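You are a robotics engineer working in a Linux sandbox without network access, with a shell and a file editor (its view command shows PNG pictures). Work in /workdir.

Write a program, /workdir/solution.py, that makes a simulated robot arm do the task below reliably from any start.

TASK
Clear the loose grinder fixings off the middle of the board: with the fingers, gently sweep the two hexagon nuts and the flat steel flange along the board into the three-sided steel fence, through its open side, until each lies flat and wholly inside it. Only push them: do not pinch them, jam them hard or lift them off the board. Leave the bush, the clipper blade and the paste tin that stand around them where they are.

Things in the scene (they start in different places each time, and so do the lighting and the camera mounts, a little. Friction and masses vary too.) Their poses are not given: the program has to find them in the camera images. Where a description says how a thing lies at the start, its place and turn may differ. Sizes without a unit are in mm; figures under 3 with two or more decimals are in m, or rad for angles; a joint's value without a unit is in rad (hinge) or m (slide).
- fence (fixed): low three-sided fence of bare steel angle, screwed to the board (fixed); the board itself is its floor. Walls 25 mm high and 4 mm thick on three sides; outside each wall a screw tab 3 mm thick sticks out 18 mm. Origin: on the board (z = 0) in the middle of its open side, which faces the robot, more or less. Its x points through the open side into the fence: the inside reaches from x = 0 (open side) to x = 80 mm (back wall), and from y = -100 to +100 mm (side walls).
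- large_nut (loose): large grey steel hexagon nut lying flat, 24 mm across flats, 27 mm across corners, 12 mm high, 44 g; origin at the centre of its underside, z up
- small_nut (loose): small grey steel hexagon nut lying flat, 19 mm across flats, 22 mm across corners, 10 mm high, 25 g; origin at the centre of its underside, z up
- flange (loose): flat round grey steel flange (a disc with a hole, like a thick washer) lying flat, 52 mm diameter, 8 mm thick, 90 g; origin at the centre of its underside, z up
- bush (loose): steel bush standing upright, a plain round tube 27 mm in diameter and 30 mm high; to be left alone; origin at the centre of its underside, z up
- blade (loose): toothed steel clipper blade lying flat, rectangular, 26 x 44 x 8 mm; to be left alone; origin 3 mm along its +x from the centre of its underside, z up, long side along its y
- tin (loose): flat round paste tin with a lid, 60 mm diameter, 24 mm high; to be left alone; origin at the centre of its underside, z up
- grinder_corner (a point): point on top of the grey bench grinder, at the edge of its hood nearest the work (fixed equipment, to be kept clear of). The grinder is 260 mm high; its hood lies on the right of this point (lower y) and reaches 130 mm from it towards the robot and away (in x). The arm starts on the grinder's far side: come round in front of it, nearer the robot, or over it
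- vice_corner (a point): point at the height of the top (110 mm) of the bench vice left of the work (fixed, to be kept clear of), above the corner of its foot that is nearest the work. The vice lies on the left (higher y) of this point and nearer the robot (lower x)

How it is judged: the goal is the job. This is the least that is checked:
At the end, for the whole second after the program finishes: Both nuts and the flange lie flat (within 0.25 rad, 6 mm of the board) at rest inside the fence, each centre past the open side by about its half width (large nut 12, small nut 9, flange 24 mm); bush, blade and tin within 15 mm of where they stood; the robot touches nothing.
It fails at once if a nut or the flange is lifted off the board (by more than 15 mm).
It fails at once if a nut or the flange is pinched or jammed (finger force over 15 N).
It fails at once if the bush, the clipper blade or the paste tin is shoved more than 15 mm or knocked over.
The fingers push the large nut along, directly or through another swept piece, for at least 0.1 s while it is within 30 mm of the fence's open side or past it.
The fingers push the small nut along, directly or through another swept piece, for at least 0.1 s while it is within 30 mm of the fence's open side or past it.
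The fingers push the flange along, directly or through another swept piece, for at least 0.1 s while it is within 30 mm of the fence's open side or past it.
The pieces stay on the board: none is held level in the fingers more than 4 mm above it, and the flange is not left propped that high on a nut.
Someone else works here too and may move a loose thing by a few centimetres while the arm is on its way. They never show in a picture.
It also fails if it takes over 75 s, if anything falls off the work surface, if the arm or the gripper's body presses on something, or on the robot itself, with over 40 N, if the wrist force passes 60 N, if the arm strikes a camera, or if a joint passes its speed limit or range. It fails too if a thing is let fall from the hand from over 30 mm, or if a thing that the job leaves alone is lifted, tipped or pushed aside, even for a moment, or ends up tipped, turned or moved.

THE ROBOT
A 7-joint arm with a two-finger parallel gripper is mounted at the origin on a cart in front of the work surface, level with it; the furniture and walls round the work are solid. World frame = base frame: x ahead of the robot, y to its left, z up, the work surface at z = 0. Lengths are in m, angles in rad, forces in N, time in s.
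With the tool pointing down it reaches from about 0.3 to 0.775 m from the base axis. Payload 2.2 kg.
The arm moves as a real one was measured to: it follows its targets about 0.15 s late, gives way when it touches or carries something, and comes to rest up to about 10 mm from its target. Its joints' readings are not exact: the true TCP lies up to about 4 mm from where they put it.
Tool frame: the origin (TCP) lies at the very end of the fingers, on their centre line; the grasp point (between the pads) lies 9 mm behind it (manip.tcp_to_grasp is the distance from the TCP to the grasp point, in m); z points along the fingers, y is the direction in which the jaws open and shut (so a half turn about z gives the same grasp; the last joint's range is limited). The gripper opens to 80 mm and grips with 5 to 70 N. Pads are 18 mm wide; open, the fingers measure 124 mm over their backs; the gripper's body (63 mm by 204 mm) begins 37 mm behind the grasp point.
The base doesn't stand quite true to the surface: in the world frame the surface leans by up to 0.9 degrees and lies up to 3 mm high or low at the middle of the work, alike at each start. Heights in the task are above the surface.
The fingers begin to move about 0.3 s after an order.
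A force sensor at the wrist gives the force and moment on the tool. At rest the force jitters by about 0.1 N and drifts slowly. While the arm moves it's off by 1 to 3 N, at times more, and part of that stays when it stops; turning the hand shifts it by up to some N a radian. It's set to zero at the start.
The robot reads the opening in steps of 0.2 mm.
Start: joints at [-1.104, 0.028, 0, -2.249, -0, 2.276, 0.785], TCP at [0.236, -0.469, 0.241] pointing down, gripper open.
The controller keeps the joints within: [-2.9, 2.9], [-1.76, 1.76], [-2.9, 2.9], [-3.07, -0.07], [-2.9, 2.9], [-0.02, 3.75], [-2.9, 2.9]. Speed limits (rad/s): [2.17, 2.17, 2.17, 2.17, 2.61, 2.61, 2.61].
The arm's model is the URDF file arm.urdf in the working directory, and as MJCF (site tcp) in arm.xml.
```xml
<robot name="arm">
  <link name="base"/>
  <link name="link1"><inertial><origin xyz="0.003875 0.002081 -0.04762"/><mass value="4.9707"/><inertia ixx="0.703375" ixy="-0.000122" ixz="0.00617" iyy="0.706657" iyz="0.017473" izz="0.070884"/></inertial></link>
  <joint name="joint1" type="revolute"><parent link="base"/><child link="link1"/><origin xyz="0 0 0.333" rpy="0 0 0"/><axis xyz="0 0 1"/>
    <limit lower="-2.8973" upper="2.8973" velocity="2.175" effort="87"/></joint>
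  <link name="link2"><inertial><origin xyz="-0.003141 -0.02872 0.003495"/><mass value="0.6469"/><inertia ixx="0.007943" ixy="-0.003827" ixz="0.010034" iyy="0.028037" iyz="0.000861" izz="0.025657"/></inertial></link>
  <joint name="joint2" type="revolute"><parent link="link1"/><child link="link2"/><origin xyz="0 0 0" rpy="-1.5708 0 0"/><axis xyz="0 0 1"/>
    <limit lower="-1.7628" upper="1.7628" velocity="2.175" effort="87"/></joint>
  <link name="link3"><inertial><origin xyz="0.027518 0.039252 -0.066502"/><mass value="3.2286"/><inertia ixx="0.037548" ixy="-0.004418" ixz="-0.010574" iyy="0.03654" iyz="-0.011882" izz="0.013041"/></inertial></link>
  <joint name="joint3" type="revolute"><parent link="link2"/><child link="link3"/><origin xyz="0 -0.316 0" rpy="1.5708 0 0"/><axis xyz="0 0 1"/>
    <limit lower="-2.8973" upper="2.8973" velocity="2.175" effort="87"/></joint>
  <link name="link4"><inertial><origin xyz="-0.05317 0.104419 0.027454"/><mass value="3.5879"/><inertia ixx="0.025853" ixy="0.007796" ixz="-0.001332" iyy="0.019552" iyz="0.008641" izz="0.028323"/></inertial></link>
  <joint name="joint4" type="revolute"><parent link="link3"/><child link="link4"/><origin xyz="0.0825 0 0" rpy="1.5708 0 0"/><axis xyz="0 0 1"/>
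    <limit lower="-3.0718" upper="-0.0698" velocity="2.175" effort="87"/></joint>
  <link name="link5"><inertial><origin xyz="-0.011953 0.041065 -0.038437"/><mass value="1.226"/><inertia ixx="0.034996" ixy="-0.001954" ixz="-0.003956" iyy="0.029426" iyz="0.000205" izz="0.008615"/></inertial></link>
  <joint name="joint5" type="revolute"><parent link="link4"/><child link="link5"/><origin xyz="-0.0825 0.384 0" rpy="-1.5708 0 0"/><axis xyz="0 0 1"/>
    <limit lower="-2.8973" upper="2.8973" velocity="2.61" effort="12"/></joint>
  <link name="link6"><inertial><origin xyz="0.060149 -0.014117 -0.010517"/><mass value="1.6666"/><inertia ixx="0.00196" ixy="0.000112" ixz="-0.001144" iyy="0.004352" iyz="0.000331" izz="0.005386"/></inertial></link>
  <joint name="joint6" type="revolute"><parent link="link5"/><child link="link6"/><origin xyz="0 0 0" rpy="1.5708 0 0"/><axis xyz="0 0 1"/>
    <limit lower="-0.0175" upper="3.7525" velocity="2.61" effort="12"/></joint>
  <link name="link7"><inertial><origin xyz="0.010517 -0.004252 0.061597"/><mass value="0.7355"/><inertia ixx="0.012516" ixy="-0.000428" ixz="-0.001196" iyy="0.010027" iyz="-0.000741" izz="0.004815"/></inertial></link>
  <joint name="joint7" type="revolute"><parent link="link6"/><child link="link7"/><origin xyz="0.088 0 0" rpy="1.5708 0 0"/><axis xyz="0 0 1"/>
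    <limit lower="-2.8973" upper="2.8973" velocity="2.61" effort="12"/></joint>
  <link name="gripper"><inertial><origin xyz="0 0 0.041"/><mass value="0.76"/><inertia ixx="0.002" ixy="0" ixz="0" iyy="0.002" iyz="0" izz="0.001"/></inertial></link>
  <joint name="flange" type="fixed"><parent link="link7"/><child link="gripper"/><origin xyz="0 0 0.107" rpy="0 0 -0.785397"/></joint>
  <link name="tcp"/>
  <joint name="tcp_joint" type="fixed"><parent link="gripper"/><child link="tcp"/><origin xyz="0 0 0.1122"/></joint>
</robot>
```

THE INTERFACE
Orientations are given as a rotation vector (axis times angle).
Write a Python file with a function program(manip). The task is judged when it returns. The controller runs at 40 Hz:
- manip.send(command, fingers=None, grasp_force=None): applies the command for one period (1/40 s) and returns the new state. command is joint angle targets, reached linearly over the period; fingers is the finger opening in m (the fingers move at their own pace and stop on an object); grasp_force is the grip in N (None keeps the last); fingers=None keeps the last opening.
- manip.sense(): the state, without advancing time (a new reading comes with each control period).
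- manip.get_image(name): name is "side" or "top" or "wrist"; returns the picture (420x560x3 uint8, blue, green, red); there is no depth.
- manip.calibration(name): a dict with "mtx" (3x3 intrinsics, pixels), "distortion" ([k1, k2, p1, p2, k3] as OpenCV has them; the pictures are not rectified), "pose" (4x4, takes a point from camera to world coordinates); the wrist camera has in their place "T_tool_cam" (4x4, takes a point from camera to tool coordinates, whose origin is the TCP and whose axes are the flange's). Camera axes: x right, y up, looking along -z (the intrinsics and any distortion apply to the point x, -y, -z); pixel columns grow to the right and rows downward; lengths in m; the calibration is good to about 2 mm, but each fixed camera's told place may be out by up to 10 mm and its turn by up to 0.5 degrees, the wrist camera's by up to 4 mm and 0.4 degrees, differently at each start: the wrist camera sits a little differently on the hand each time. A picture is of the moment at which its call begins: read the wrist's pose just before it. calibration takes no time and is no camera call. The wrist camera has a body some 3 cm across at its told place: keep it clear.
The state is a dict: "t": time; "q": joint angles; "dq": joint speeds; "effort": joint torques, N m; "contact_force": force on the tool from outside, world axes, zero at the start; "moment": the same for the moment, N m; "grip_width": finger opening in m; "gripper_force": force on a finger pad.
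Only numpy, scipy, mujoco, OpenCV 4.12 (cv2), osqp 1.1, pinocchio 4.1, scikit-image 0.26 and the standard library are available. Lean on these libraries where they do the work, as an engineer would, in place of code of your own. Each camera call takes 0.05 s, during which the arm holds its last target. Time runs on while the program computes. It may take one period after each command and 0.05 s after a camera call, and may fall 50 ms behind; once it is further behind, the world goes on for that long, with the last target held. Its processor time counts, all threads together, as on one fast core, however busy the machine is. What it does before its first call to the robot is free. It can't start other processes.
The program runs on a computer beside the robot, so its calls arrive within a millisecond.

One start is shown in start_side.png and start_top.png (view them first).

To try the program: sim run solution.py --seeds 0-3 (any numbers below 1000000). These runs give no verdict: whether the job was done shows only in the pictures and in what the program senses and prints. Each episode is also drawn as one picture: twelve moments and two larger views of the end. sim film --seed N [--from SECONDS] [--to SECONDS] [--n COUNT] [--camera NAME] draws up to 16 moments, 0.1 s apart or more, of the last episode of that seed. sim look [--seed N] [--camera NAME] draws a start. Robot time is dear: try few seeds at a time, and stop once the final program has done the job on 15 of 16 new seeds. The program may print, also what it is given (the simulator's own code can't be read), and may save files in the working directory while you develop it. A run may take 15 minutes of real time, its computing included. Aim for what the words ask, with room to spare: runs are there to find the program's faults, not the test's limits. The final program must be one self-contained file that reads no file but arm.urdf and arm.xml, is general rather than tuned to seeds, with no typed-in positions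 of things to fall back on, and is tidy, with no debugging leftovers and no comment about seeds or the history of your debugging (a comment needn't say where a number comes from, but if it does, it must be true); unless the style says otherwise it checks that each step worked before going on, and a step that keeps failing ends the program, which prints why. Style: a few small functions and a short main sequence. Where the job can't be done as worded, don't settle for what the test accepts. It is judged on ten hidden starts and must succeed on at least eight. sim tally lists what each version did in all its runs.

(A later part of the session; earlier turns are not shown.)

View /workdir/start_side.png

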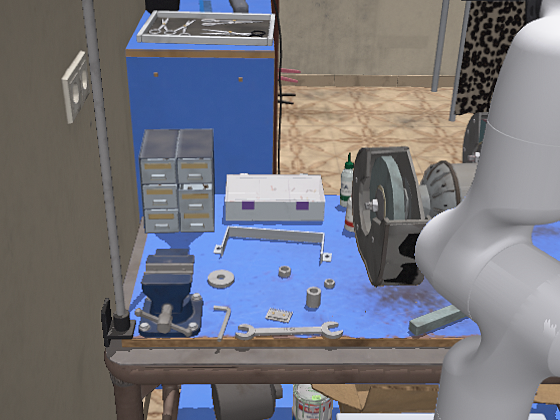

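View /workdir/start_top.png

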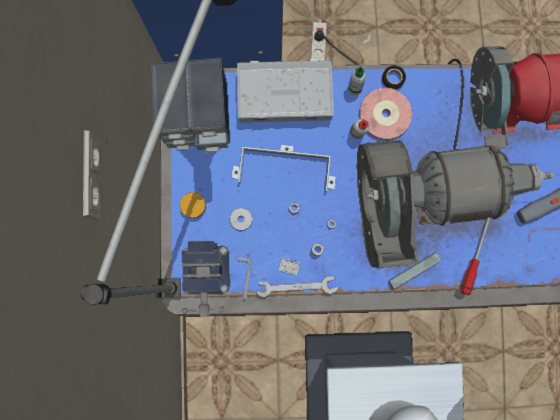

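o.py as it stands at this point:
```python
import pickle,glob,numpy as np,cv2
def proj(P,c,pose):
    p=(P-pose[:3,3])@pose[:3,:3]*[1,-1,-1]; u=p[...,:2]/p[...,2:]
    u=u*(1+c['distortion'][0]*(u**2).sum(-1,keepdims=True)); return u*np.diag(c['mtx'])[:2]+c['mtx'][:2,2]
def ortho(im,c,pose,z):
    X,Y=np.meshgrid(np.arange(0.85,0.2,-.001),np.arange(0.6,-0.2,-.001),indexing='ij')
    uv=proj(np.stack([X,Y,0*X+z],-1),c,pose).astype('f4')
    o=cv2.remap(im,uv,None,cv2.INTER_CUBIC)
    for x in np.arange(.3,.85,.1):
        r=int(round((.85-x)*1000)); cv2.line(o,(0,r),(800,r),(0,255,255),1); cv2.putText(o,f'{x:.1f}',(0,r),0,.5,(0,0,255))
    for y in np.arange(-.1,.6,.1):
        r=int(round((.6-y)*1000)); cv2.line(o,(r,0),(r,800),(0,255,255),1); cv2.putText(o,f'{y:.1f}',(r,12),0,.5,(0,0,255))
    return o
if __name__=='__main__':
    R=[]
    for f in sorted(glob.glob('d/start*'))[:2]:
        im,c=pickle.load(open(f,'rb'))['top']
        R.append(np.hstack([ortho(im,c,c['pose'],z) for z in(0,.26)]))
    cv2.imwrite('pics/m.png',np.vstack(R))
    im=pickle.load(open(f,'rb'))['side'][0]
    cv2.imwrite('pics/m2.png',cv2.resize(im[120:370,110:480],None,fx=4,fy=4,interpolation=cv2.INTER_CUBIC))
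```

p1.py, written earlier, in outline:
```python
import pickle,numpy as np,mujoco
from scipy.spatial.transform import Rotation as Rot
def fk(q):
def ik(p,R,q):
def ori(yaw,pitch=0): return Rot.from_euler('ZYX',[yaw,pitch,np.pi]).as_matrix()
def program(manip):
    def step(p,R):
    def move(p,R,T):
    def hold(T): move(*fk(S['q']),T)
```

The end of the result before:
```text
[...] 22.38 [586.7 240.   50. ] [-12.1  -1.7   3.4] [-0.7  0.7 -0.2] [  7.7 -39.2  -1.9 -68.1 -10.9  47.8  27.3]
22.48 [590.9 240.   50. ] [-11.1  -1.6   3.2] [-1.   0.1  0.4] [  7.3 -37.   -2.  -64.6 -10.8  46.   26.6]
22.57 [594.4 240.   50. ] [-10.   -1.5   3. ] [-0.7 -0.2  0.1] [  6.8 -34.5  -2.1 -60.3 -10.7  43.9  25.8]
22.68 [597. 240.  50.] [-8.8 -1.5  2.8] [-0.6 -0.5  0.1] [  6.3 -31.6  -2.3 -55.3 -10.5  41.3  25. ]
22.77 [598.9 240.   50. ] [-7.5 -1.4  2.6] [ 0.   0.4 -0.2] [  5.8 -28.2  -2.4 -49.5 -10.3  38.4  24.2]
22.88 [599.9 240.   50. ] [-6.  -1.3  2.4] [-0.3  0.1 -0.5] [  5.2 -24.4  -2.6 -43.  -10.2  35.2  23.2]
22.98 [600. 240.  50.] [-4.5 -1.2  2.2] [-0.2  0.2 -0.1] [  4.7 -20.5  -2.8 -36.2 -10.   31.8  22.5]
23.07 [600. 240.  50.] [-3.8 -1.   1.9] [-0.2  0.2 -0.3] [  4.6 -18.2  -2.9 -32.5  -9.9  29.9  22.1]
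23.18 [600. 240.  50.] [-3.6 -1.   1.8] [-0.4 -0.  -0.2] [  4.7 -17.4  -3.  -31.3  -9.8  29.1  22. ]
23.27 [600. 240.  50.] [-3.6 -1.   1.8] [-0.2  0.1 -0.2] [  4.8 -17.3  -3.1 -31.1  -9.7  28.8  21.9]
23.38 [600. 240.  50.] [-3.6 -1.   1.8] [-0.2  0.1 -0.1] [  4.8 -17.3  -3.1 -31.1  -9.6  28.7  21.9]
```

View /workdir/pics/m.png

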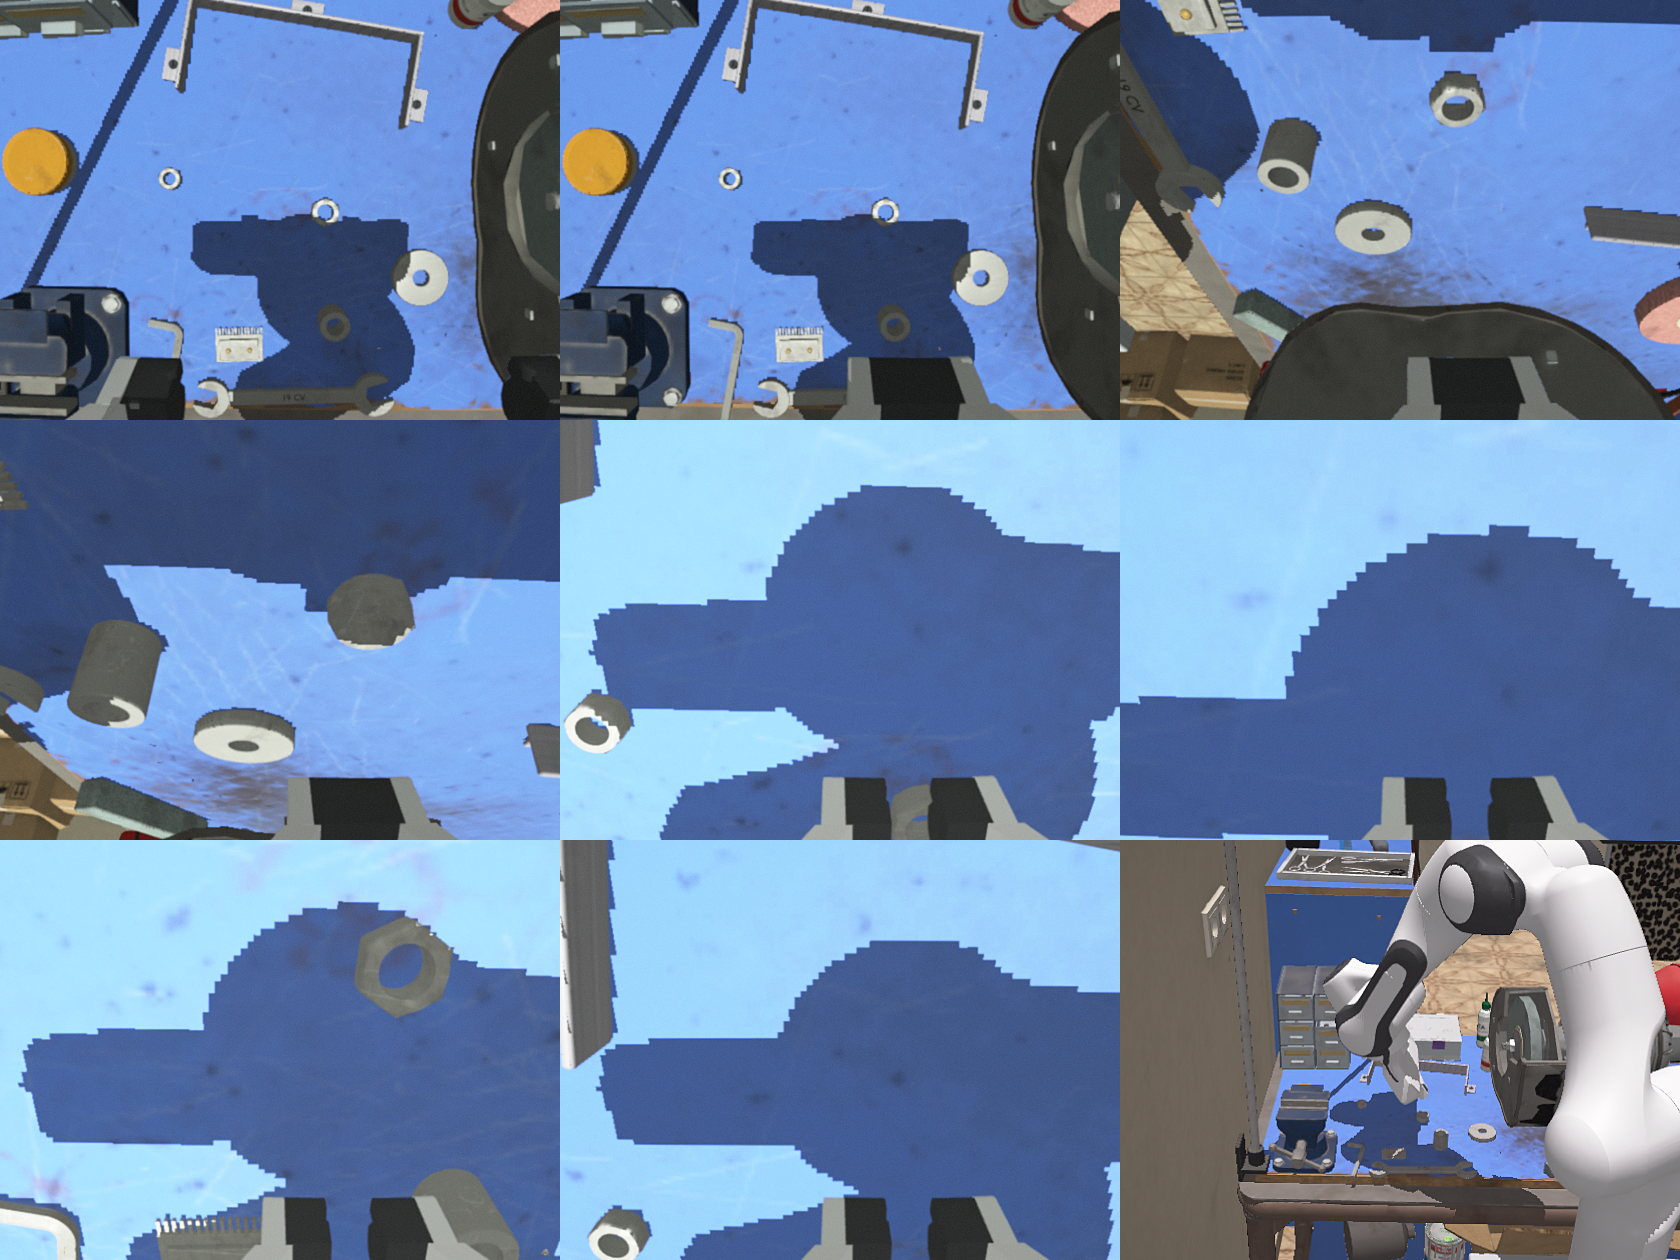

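```bash
cd /workdir; cat > plant.py <<'E'
import pickle,numpy as np,mujoco
from scipy.optimize import least_squares
class Plant:
    def __init__(s,x,q):
        s.M=mujoco.MjModel.from_xml_path('arm.xml');s.M.opt.gravity[:]=0;s.M.opt.timestep=.005;s.D=mujoco.MjData(s.M)
        e=np.exp(x)
        s.Kq=e[:7]*[40,30,50,25,35,25,10];s.M.dof_damping[:]=e[7:14]*[4,6,5,5,3,2,1];s.M.dof_frictionloss[:]=e[14:21]*[.8,1,.8,1,.7,.4,.3]
        s.Kx=np.repeat(e[21:23]*[750,15],3);s.Dx=np.repeat(e[23:25]*[37,2],3);s.delay=.015*e[25];s.b=x[26:33]
        s.D.qpos[:]=q;mujoco.mj_forward(s.M,s.D);s.T=[-1,0];s.C=[q,q];s.J=np.zeros((6,7))
    def send(s,c):
        s.T=s.T[-6:]+[s.T[-1]+.025];s.C=s.C[-6:]+[c]
        for k in range(5):
            u=np.interp(s.D.time+.005-s.delay,s.T,range(len(s.T)));i=min(int(u),len(s.T)-2);cq=s.C[i]+(u-i)*(s.C[i+1]-s.C[i])
            J=s.J;mujoco.mj_jacSite(s.M,s.D,J[:3],J[3:],0);e=cq-s.D.qpos
            s.D.qfrc_applied[:]=s.Kq*e+J.T@(s.Kx*(J@e)-s.Dx*(J@s.D.qvel))+s.b
            mujoco.mj_step(s.M,s.D)
        return s.D.qpos.copy()
if __name__=='__main__':
    L=np.array(pickle.load(open('d/p1.pkl','rb'))['log'])
    def res(x):
        P=Plant(x,L[0,17:]);r=[]
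        for l in L:
            while P.T[-1]<l[0]-.03:P.send(P.C[-1])
            r.append((P.send(l[10:17])-l[17:])*(0 if 16.75<l[0]<17.4 else 1))
        return np.r_[np.ravel(r)*1e3,x*3]
    o=least_squares(res,np.zeros(33)+.01,diff_step=None,max_nfev=25)
    np.set_printoptions(precision=3,suppress=True)
    print(o.fun[:-33].reshape(-1,7).std(0));P=Plant(o.x,L[0,17:]);print(P.Kq,P.M.dof_damping,P.M.dof_frictionloss,P.Kx,P.Dx,P.delay,P.b,sep='\n');np.save('d/plant.npy',o.x)
E
time OMP_NUM_THREADS=1 python plant.py
```

```bash
cd /workdir; cat > g.py <<'E'
import pickle,numpy as np,cv2
from o import proj,ortho
np.set_printoptions(precision=4,suppress=True)
o=pickle.load(open('d/p1.pkl','rb'));C=o['cal']
def wp(i):
    (p,R),_,_=o['shots'][i];T=np.eye(4);T[:3,:3]=R;T[:3,3]=p;return T@C['wrist']['T_tool_cam']
def ray(uv,c,T):
    n=cv2.undistortPoints(np.array([[uv]],float),c['mtx'],c['distortion'])[0,0];d=T[:3,:3]@[n[0],-n[1],-1];return T[:3,3],d/np.linalg.norm(d)
def tri(*R):
    A=sum(np.eye(3)-np.outer(d,d) for p,d in R);b=sum((np.eye(3)-np.outer(d,d))@p for p,d in R);return np.linalg.solve(A,b)
W=C['wrist']
print('screw',tri(ray((492,146),W,wp(1)),ray((432,357),W,wp(3))))
print('notch',tri(ray((477,245),W,wp(1)),ray((315,308),W,wp(3))))
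print('flange',tri(ray((421,277),W,wp(1)),ray((253,233),W,wp(3))))
for uv in[(263,357),(285,357),(326,357),(369,357),(412,357),(432,357),(259,398),(453,398),(245,419),(478,419)]:
    p,d=ray(uv,W,W['T_tool_cam']);print(uv,p+d*(.009-p[0])/d[0])
s=o['shots']
def b(im):
    f=im.astype('f4');return cv2.applyColorMap(np.clip((f[...,0]-f[...,2])/(f[...,0]+f[...,2]+10)*500+40,0,255).astype('u1'),cv2.COLORMAP_JET)
A=[ortho(s[2][2]['wrist'],W,wp(2),.01),ortho(s[0][2]['top'],C['top'],C['top']['pose'],.01)]
cv2.imwrite('pics/m.png',np.vstack([np.hstack(A),np.hstack([b(a) for a in A])]))
im=s[5][2]['wrist'];print(im[30,300],im[200,300],im[380,270],im[380,300],im[280,40])
E
python g.py
```

View /workdir/pics/m.png

```text
[2.651 2.498 2.597 2.98  5.087 4.407 4.33 ]
[15.05  48.341 25.607 21.71  30.579 27.843  7.01 ]
[2.955 7.191 3.426 4.345 2.974 3.603 0.946]
[0.387 1.764 0.407 0.467 0.998 0.871 0.26 ]
[477.181 477.181 477.181   6.941   6.941   6.941]
[33.295 33.295 33.295  1.147  1.147  1.147]
0.04449437301679815
[-0.294  0.44  -0.236 -0.647 -0.089 -0.22   0.015]

real	1m14.555s
user	1m14.223s
sys	0m0.152s
```

```text
screw [0.5732 0.0818 0.0862]
notch [0.4987 0.0769 0.0497]
flange [0.4616 0.1099 0.0089]
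(263, 357) [ 0.009  -0.0198 -0.0044]
(285, 357) [ 0.009  -0.0147 -0.0044]
(326, 357) [ 0.009  -0.0051 -0.0044]
(369, 357) [ 0.009   0.0049 -0.0045]
(412, 357) [ 0.009   0.015  -0.0046]
(432, 357) [ 0.009   0.0197 -0.0047]
(259, 398) [ 0.009  -0.0203 -0.0175]
(453, 398) [ 0.009  0.02  -0.018]
(245, 419) [ 0.009  -0.0228 -0.0232]
(478, 419) [ 0.009   0.023  -0.0238]
[254 227 179] [161 101  72] [166 172 167] [51 51 47] [110 117 117]
```

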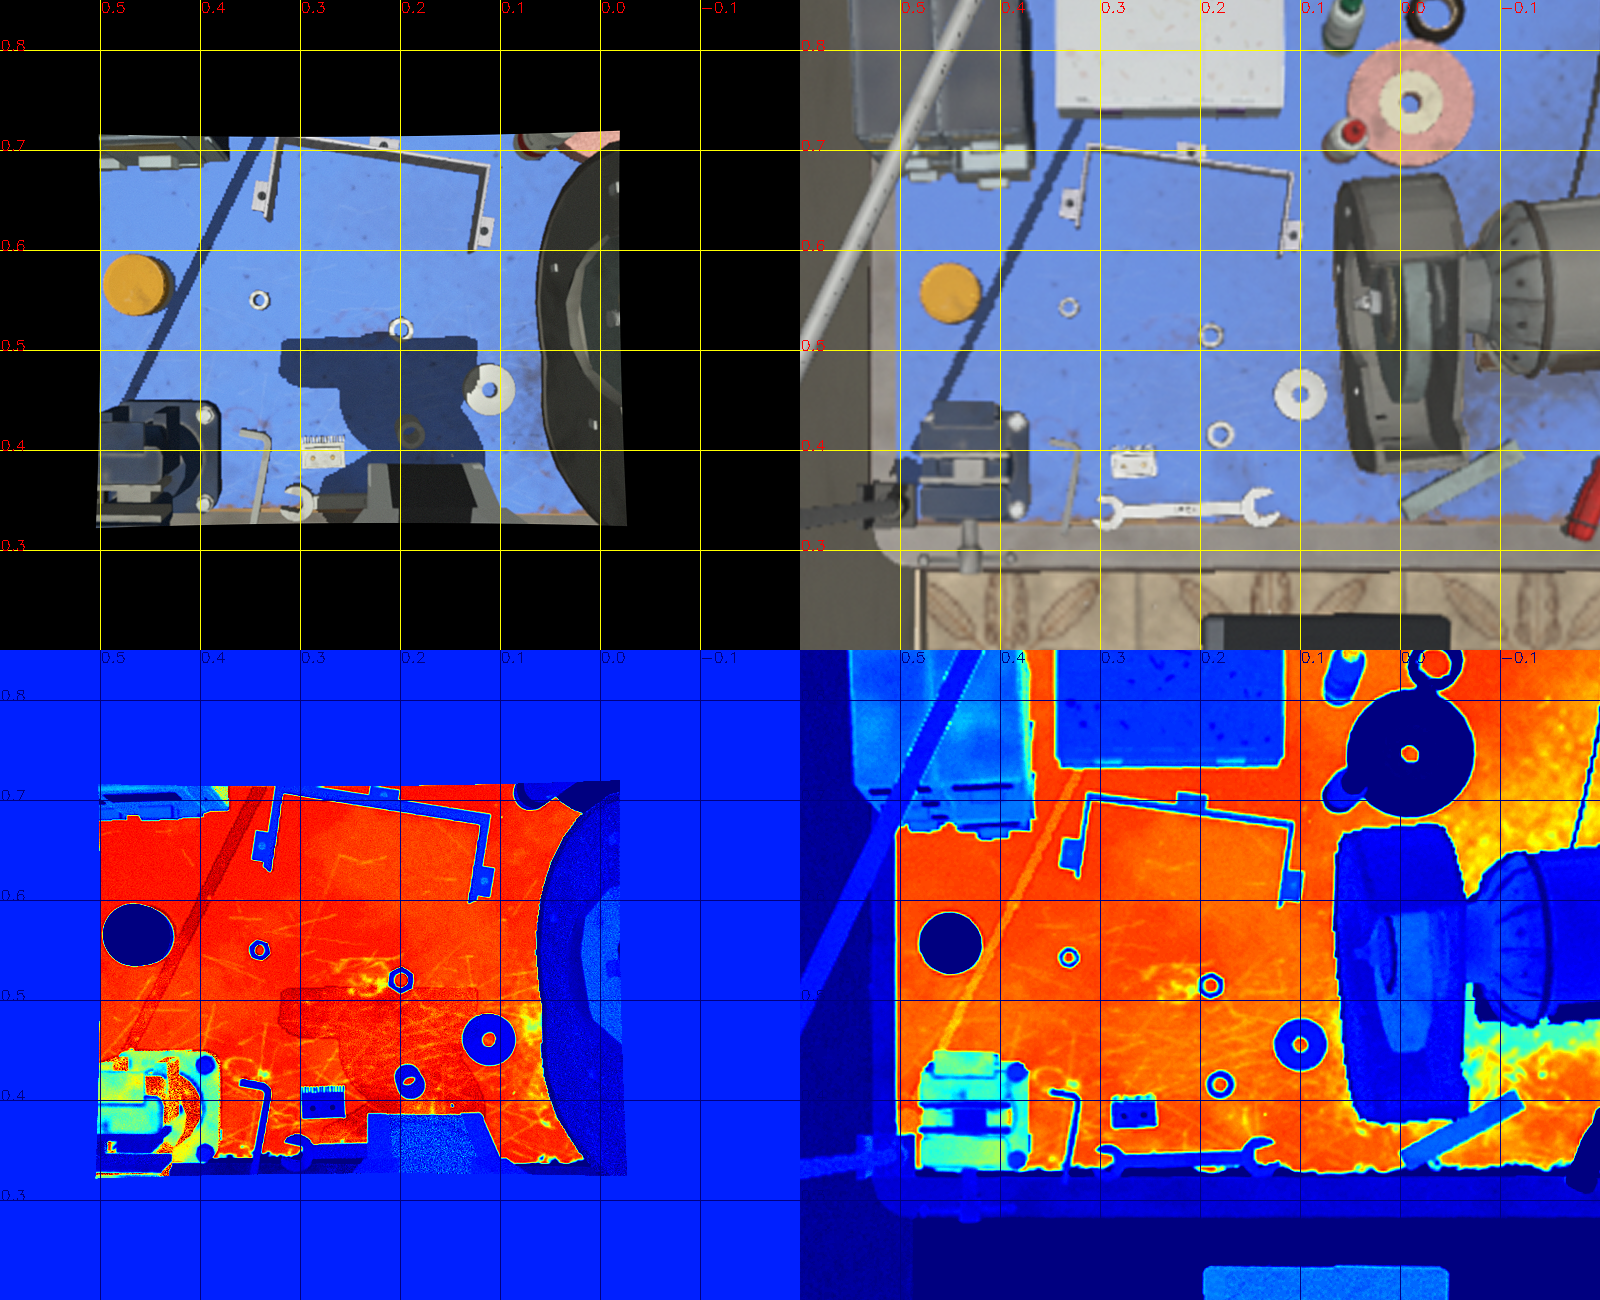

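```bash
cd /workdir; mkdir -p looks; time for s in $(seq 100 179); do f=$(sim look --seed $s --camera top | awk '{print $2}'); mv $f looks/top_$s.png || break; done; for s in $(seq 100 123); do f=$(sim look --seed $s --camera wrist | awk '{print $2}'); mv $f looks/wrist_$s.png|| break; done; ls looks | wc -l
cat > reg.py <<'E'
import pickle,glob,numpy as np,cv2
from o import proj,ortho
o=pickle.load(open('d/p1.pkl','rb'));c=o['cal']['top'];ref=o['shots'][0][2]['top'];T0=c['pose'].copy();T0[:2,3]+=[.006,.009]
S=cv2.SIFT_create(contrastThreshold=.01)
up=lambda i:cv2.resize(i,None,fx=2,fy=2,interpolation=cv2.INTER_CUBIC)
k0,d0=S.detectAndCompute(up(ref),None)
n=cv2.undistortPoints((np.array([k.pt for k in k0])[:,None]-.5)/2,c['mtx'],c['distortion'])[:,0]
d=np.c_[n[:,0],-n[:,1],-np.ones(len(n))]@T0[:3,:3].T;P=T0[:3,3]+d*((.004-T0[2,3])/d[:,2:])
x,y=P[:,0],P[:,1]
ok=((x>.29)&(x<.42)&(y<.37)&(y>-.5)&~((x>.37)&(abs(y)<.08)))|((x>.69)&(x<.88)&(y<.03)&(y>-.2))|((x>.42)&(x<.7)&(y>.1)&(y<.53))
P,d0=P[ok],d0[ok];out={};A=[]
for f in sorted(glob.glob('looks/top*')):
    im=cv2.imread(f);k,dd=S.detectAndCompute(up(im),None)
    m=[a for a,b in cv2.BFMatcher().knnMatch(d0,dd,k=2) if a.distance<.75*b.distance]
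    E=np.linalg.inv(T0@np.diag([1,-1,-1,1]))
    _,r,t,inl=cv2.solvePnPRansac(P[[a.queryIdx for a in m]],(np.array([k[a.trainIdx].pt for a in m])-.5)/2,c['mtx'],c['distortion'],cv2.Rodrigues(E[:3,:3])[0],E[:3,3:].copy(),True,500,1.)
    E[:3,:3]=cv2.Rodrigues(r)[0];E[:3,3:]=t;T=np.linalg.inv(E)@np.diag([1,-1,-1,1]);out[int(f[-7:-4])]=(im,dict(c,pose=T))
    a=ortho(im,c,T,.008).astype('f4');A.append((a[...,0]-a[...,2])/(a[...,0]+a[...,2]+1)<.15)
pickle.dump(out,open('d/tops.pkl','wb'));print(np.std([v[1]['pose'][:3,3] for v in out.values()],0))
cv2.imwrite('pics/m.png',cv2.resize(cv2.applyColorMap((np.mean(A,0)**.4*255).astype('u1'),cv2.COLORMAP_TURBO),None,fx=2,fy=2))
W=[cv2.imread(f)[335:] for f in sorted(glob.glob('looks/wrist*'))]
cv2.imwrite('pics/m2.png',np.hstack([np.vstack(W[i::3]) for i in range(3)]))
E
python reg.py
```

View /workdir/pics/m.png

View /workdir/pics/m2.png

```text
104
[0.05301788 0.01856705 0.01780832]

real	3m5.774s
user	0m2.699s
sys	0m0.727s
```

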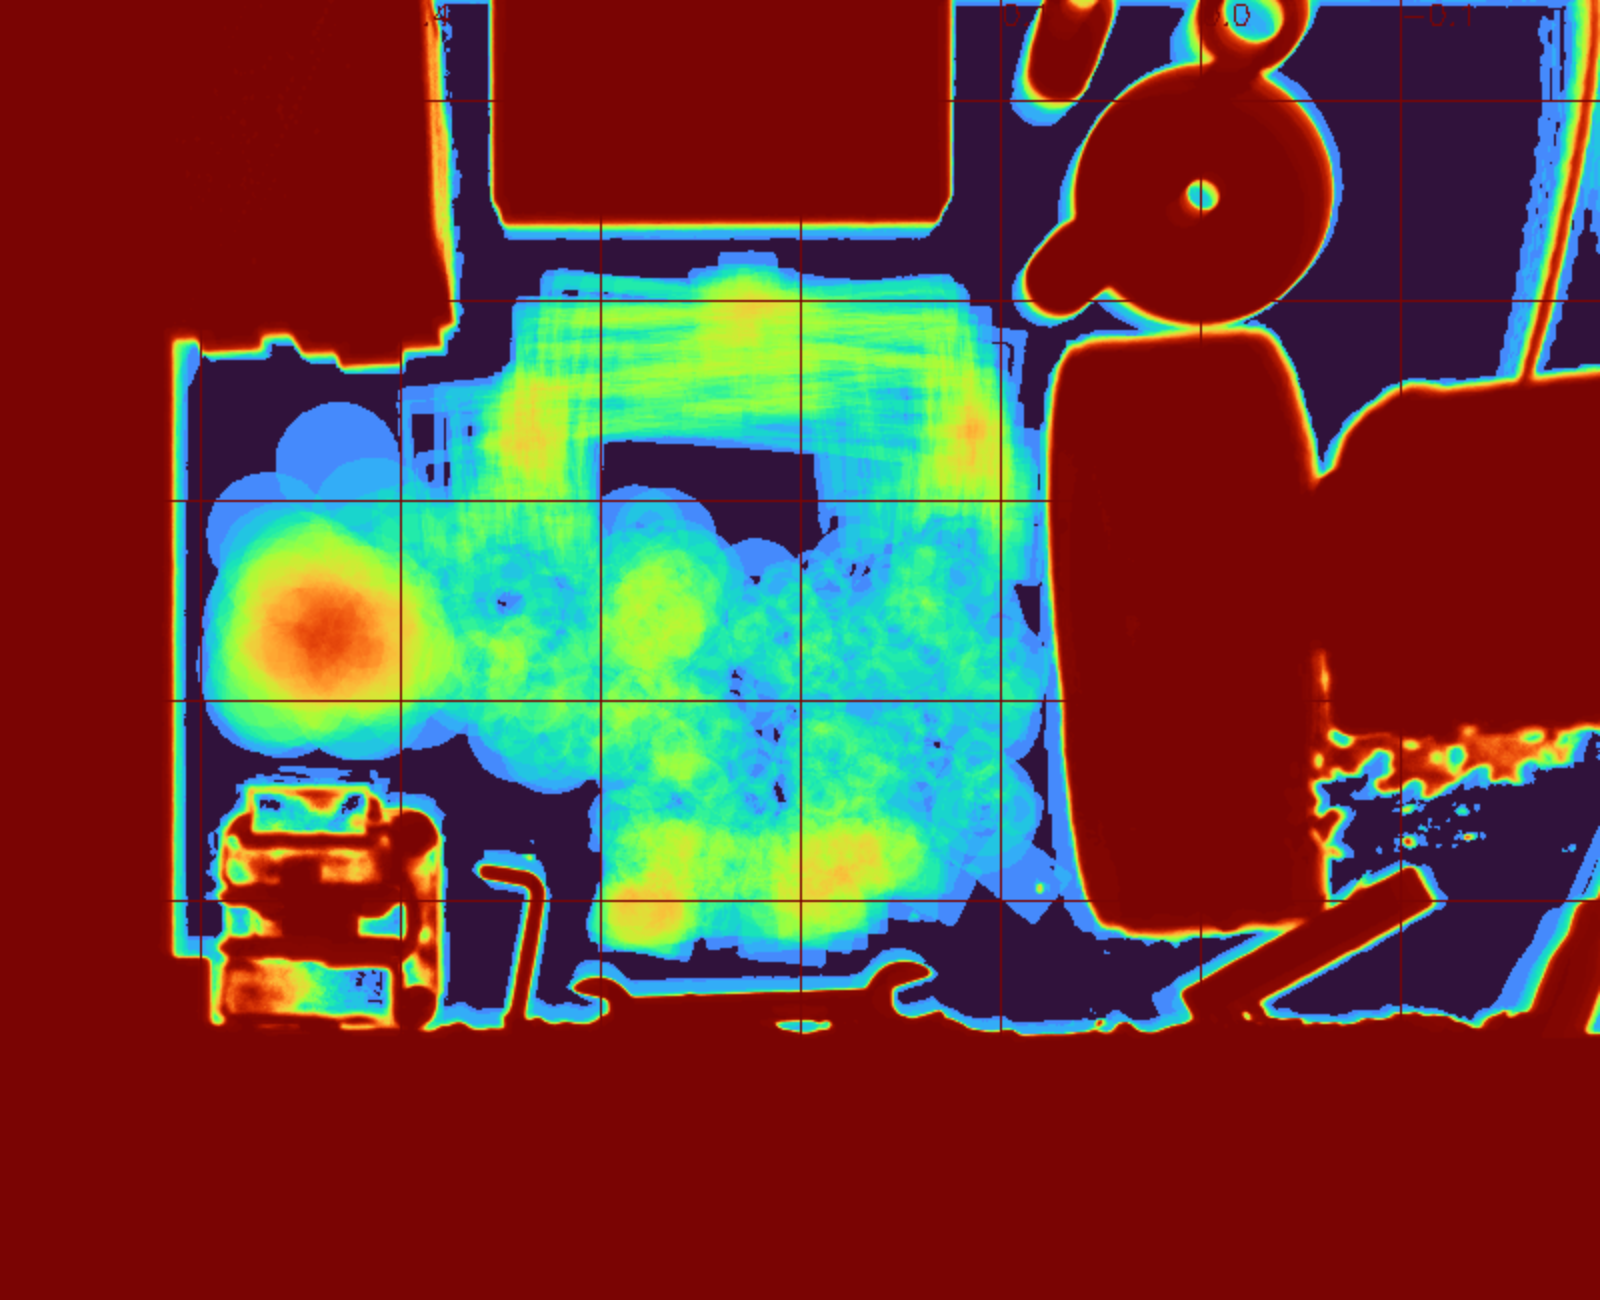

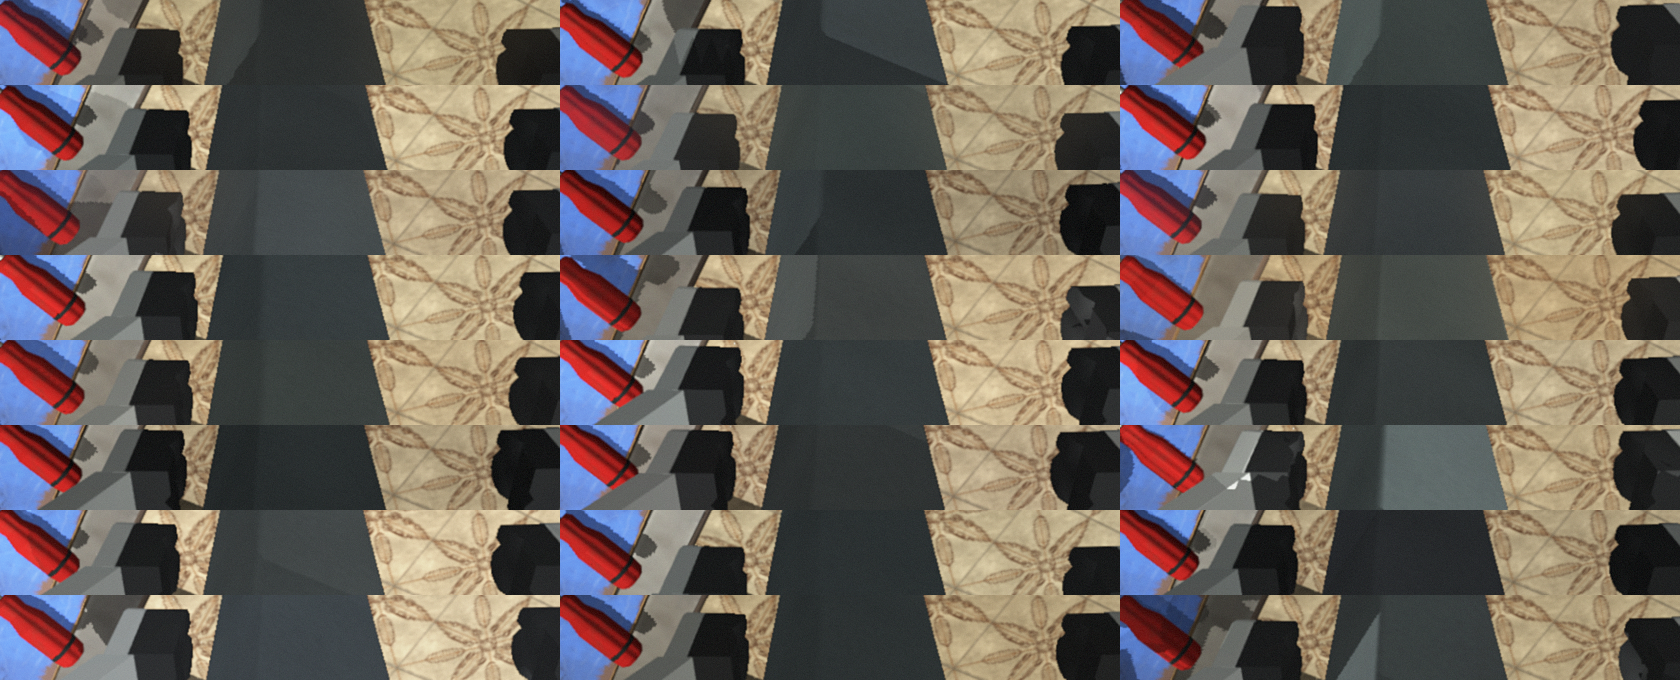

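```bash
cd /workdir; cat > st.py <<'E'
import pickle,numpy as np,cv2
from o import proj
from skimage.measure import label,regionprops
from scipy import ndimage as ni
X,Y=np.meshgrid(np.arange(.3,.8,.001),np.arange(0,.55,.001),indexing='ij')
rows=[];ims={}
for s,(im,c) in pickle.load(open('d/tops.pkl','rb')).items():
    a=cv2.remap(im,proj(np.stack([X,Y,0*X+.01],-1),c,c['pose']).astype('f4'),None,cv2.INTER_CUBIC);ims[s]=a[::-1,::-1][60:,40:].copy();a=a.astype('f4')
    m=(a[...,0]-a[...,2])/(a[...,0]+a[...,2]+1)<.19
    P=[(np.array(r.centroid)+[300,0],r.equivalent_diameter_area) for r in regionprops(label(m)) if r.eccentricity<.6 and 120<r.area<2600 and r.area_filled>r.area and r.centroid[0]<320 and 80<r.centroid[1]<420]
    p,d=min(P,key=lambda t:t[0][1]);l,dl=max(P,key=lambda t:t[0][1])
    rows.append((round(p[1]-(77+.075*(p[0]-500))),s,p.round(),round(d),len(P),l.round(),round(dl)))
rows.sort(key=lambda r:r[0]-(12 if r[3]>40 else 0))
for r in rows[:30]:print(r)
sel=[r[1] for r in rows[:8]]+[r[1] for r in sorted(rows,key=lambda r:-r[5].sum()-r[6])[:4]]
for s in sel:cv2.putText(ims[s],str(s),(5,20),0,.7,(0,0,255),2)
cv2.imwrite('pics/m.png',np.vstack([np.hstack([ims[s] for s in sel[i:i+4]]) for i in(0,4,8)]))
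E
python st.py
```

View /workdir/pics/m.png

```text
(24, 114, array([515., 102.]), 51, 4, array([462., 249.]), 23)
(13, 143, array([507.,  91.]), 19, 4, array([550., 347.]), 51)
(30, 115, array([492., 106.]), 51, 4, array([570., 286.]), 18)
(19, 109, array([522.,  98.]), 18, 4, array([503., 311.]), 51)
(19, 179, array([446.,  92.]), 24, 4, array([561., 380.]), 19)
(21, 169, array([537., 101.]), 24, 4, array([560., 281.]), 52)
(34, 158, array([499., 111.]), 51, 4, array([526., 332.]), 21)
(35, 163, array([541., 116.]), 51, 4, array([528., 320.]), 22)
(36, 117, array([440., 109.]), 51, 4, array([513., 352.]), 23)
(36, 140, array([449., 109.]), 52, 4, array([578., 353.]), 18)
(37, 129, array([564., 119.]), 52, 4, array([588., 275.]), 22)
(27, 100, array([501., 104.]), 19, 4, array([535., 283.]), 22)
(27, 103, array([488., 103.]), 23, 4, array([486., 300.]), 18)
(28, 168, array([458., 102.]), 19, 4, array([506., 343.]), 51)
(29, 123, array([516., 107.]), 24, 4, array([520., 349.]), 19)
(30, 127, array([446., 103.]), 18, 4, array([507., 377.]), 21)
(30, 172, array([461., 104.]), 19, 4, array([516., 286.]), 22)
(35, 134, array([458., 109.]), 19, 4, array([487., 261.]), 52)
(36, 120, array([474., 111.]), 23, 4, array([540., 323.]), 51)
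(36, 161, array([473., 111.]), 23, 4, array([522., 356.]), 18)
(36, 175, array([451., 109.]), 18, 4, array([597., 338.]), 22)
(49, 147, array([552., 130.]), 51, 4, array([396., 276.]), 25)
(39, 177, array([444., 112.]), 19, 4, array([487., 308.]), 51)
(40, 141, array([468., 114.]), 21, 4, array([516., 333.]), 52)
(41, 133, array([529., 120.]), 19, 4, array([479., 325.]), 51)
(41, 148, array([561., 123.]), 19, 4, array([521., 360.]), 23)
(45, 113, array([578., 128.]), 22, 4, array([403., 275.]), 25)
(47, 107, array([446., 120.]), 18, 4, array([512., 299.]), 51)
(59, 112, array([524., 138.]), 52, 4, array([581., 309.]), 22)
(60, 151, array([531., 139.]), 51, 4, array([541., 330.]), 18)
```

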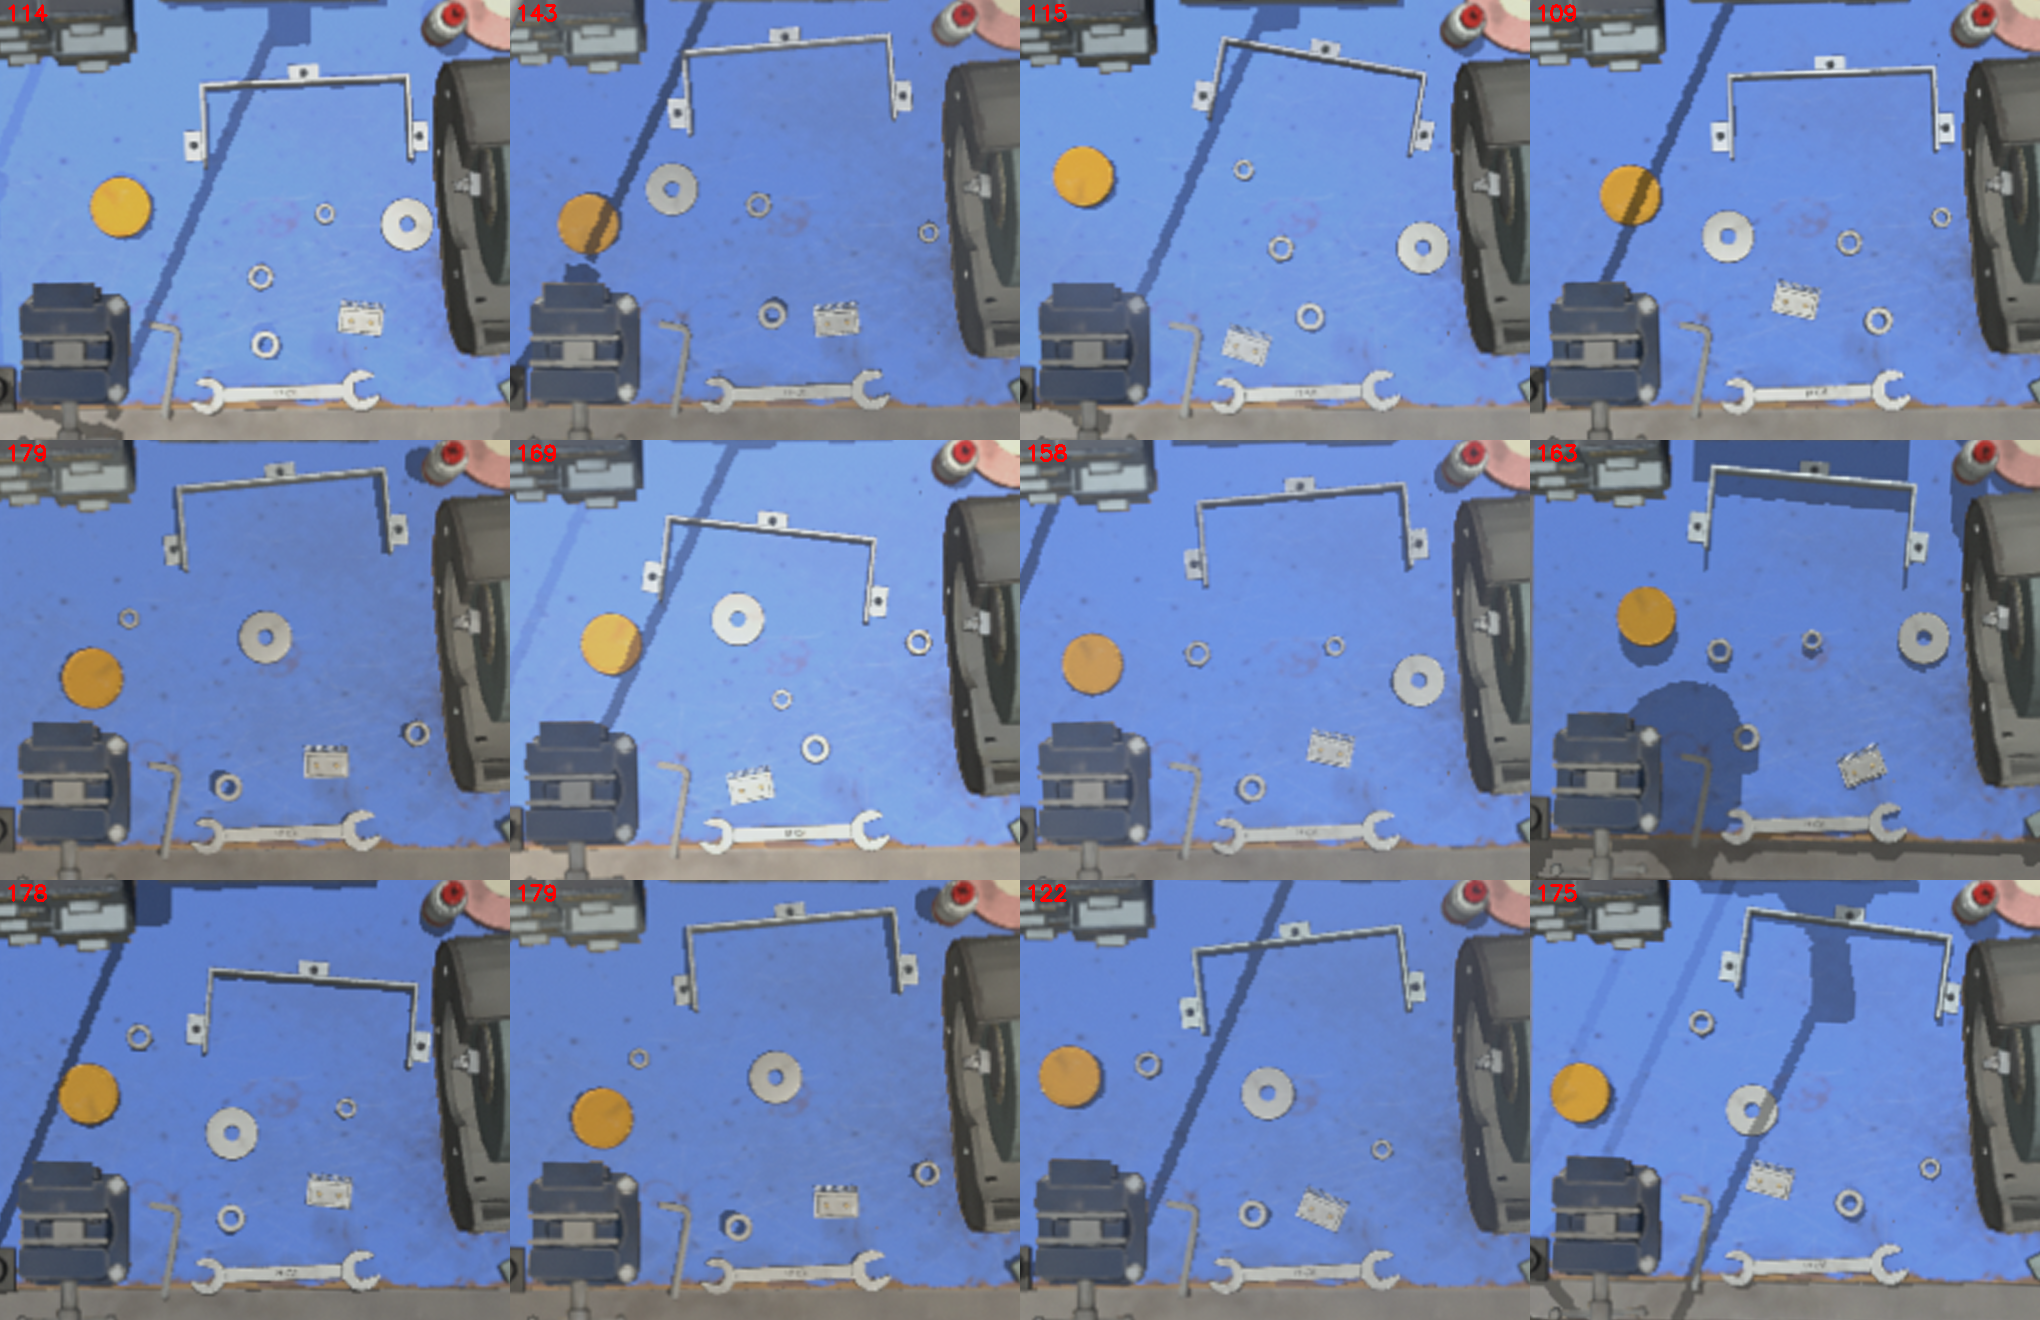

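```bash
cd /workdir; cat > tune.py <<'E'
import numpy as np
from plant import Plant
from p1 import fk,ik,ori
from scipy.optimize import least_squares
np.set_printoptions(precision=3,suppress=True,linewidth=160)
W=[([.5,.23,.3,0,-.37],0),([.47,.25,.05,.2,0],1.4),(None,.4),([.47,.25,.017,.2,0],.6),([.47,.25,0,.2,0],1.2),([.47,.25,.003,.2,0],.3),([.61,.24,.003,-.1,0],2.8),([.6,.24,.003,-.1,0],.4),([.6,.24,.06,-.1,0],.6),
([.5,.09,.05,1.5,.5],2.2),(None,.4),([.5,.09,.017,1.5,.5],.6),([.5,.09,0,1.5,.5],1.2),([.5,.09,.003,1.5,.5],.3),([.43,.1,.003,1.5,.5],1.5),([.45,.15,.003,1.3,.4],1.5),([.6,.2,.003,.4,0],3),([.6,.2,.06,.4,0],.6),
([.53,.38,.05,-1.2,0],2),(None,.4),([.53,.38,.017,-1.2,0],.6),([.53,.38,0,-1.2,0],1.2),([.53,.38,.003,-1.2,0],.3),([.61,.28,.003,-.3,0],2.5)]
q=np.array([.4,0,0,-2,0,2.2,1.2]);a=np.array(W[0][0])
for i in range(9):q=ik(a[:3],ori(*a[3:]),q)
Q=[];
for b,T in W[1:]:
    b=a if b is None else np.array(b);n=int(T*40)
    for i in range(1,n+1):
        u=i/n;p=a+(b-a)*u*u*(3-2*u);q=ik(p[:3],ori(*p[3:]),q);Q.append(q)
    a=b
Q=np.array(Q);PP=np.array([fk(q)[0] for q in Q]);w=np.where(PP[:,2]<.02,1,np.where(PP[:,2]<.06,.5,.1));x0=np.load('d/plant.npy')
def run(p,x):
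    P=Plant(x,Q[0]);q=Q[0];s=np.zeros(7);I=np.zeros(7);E=[];Z=np.r_[Q[:1],Q,[Q[-1]]*5];EQ=[]
    for k in range(len(Q)):
        e=Z[k]-q;I+=p[0]*e*.025;v=Z[k+3]-Z[k+2];s=np.clip(s+v/(p[3]*1e-3),-1,1)
        q=P.send(Z[k+3]+p[2]*v+s*p[4:11]*1e-2+I+p[1]*e);E.append(fk(q)[0]-PP[k]);EQ.append(q-Q[k])
    return np.array(E)*1e3,np.array(EQ)*1e2
rng=np.random.default_rng(0);X=[x0,x0+rng.normal(0,.15,33)]
def rep(p):
    for x in X:
        E,F=run(p,x);E=E[w==1];print(p,E.std(0),abs(E).max(0))
rep(np.r_[3,.5,3,2,np.zeros(7)]);p0=np.r_[3,.5,3,2,1,1.6,1,2,2,2.5,1.8];rep(p0)
o=least_squares(lambda p:np.r_[np.ravel([np.hstack(run(p,x))*w[:,None] for x in X]),(p-p0)*1.5],p0,diff_step=1e-2,max_nfev=15);rep(o.x)
E
OMP_NUM_THREADS=1 python tune.py
```

```text
[3.  0.5 3.  2.  0.  0.  0.  0.  0.  0.  0. ] [1.193 0.736 2.117] [ 4.469  2.67  11.236]
[3.  0.5 3.  2.  0.  0.  0.  0.  0.  0.  0. ] [1.    0.647 1.872] [3.955 2.106 9.997]
[3.  0.5 3.  2.  1.  1.6 1.  2.  2.  2.5 1.8] [2.109 3.375 2.009] [ 7.34  10.756 12.912]
[3.  0.5 3.  2.  1.  1.6 1.  2.  2.  2.5 1.8] [2.221 3.392 2.169] [ 8.585 11.404 11.339]
[ 1.959  1.595  4.714  1.974 -0.016  0.764  0.073  0.542  2.463  0.412  2.047] [0.951 0.635 1.161] [3.653 2.057 6.283]
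[ 1.959  1.595  4.714  1.974 -0.016  0.764  0.073  0.542  2.463  0.412  2.047] [0.92  0.771 0.974] [3.821 2.755 4.176]
```

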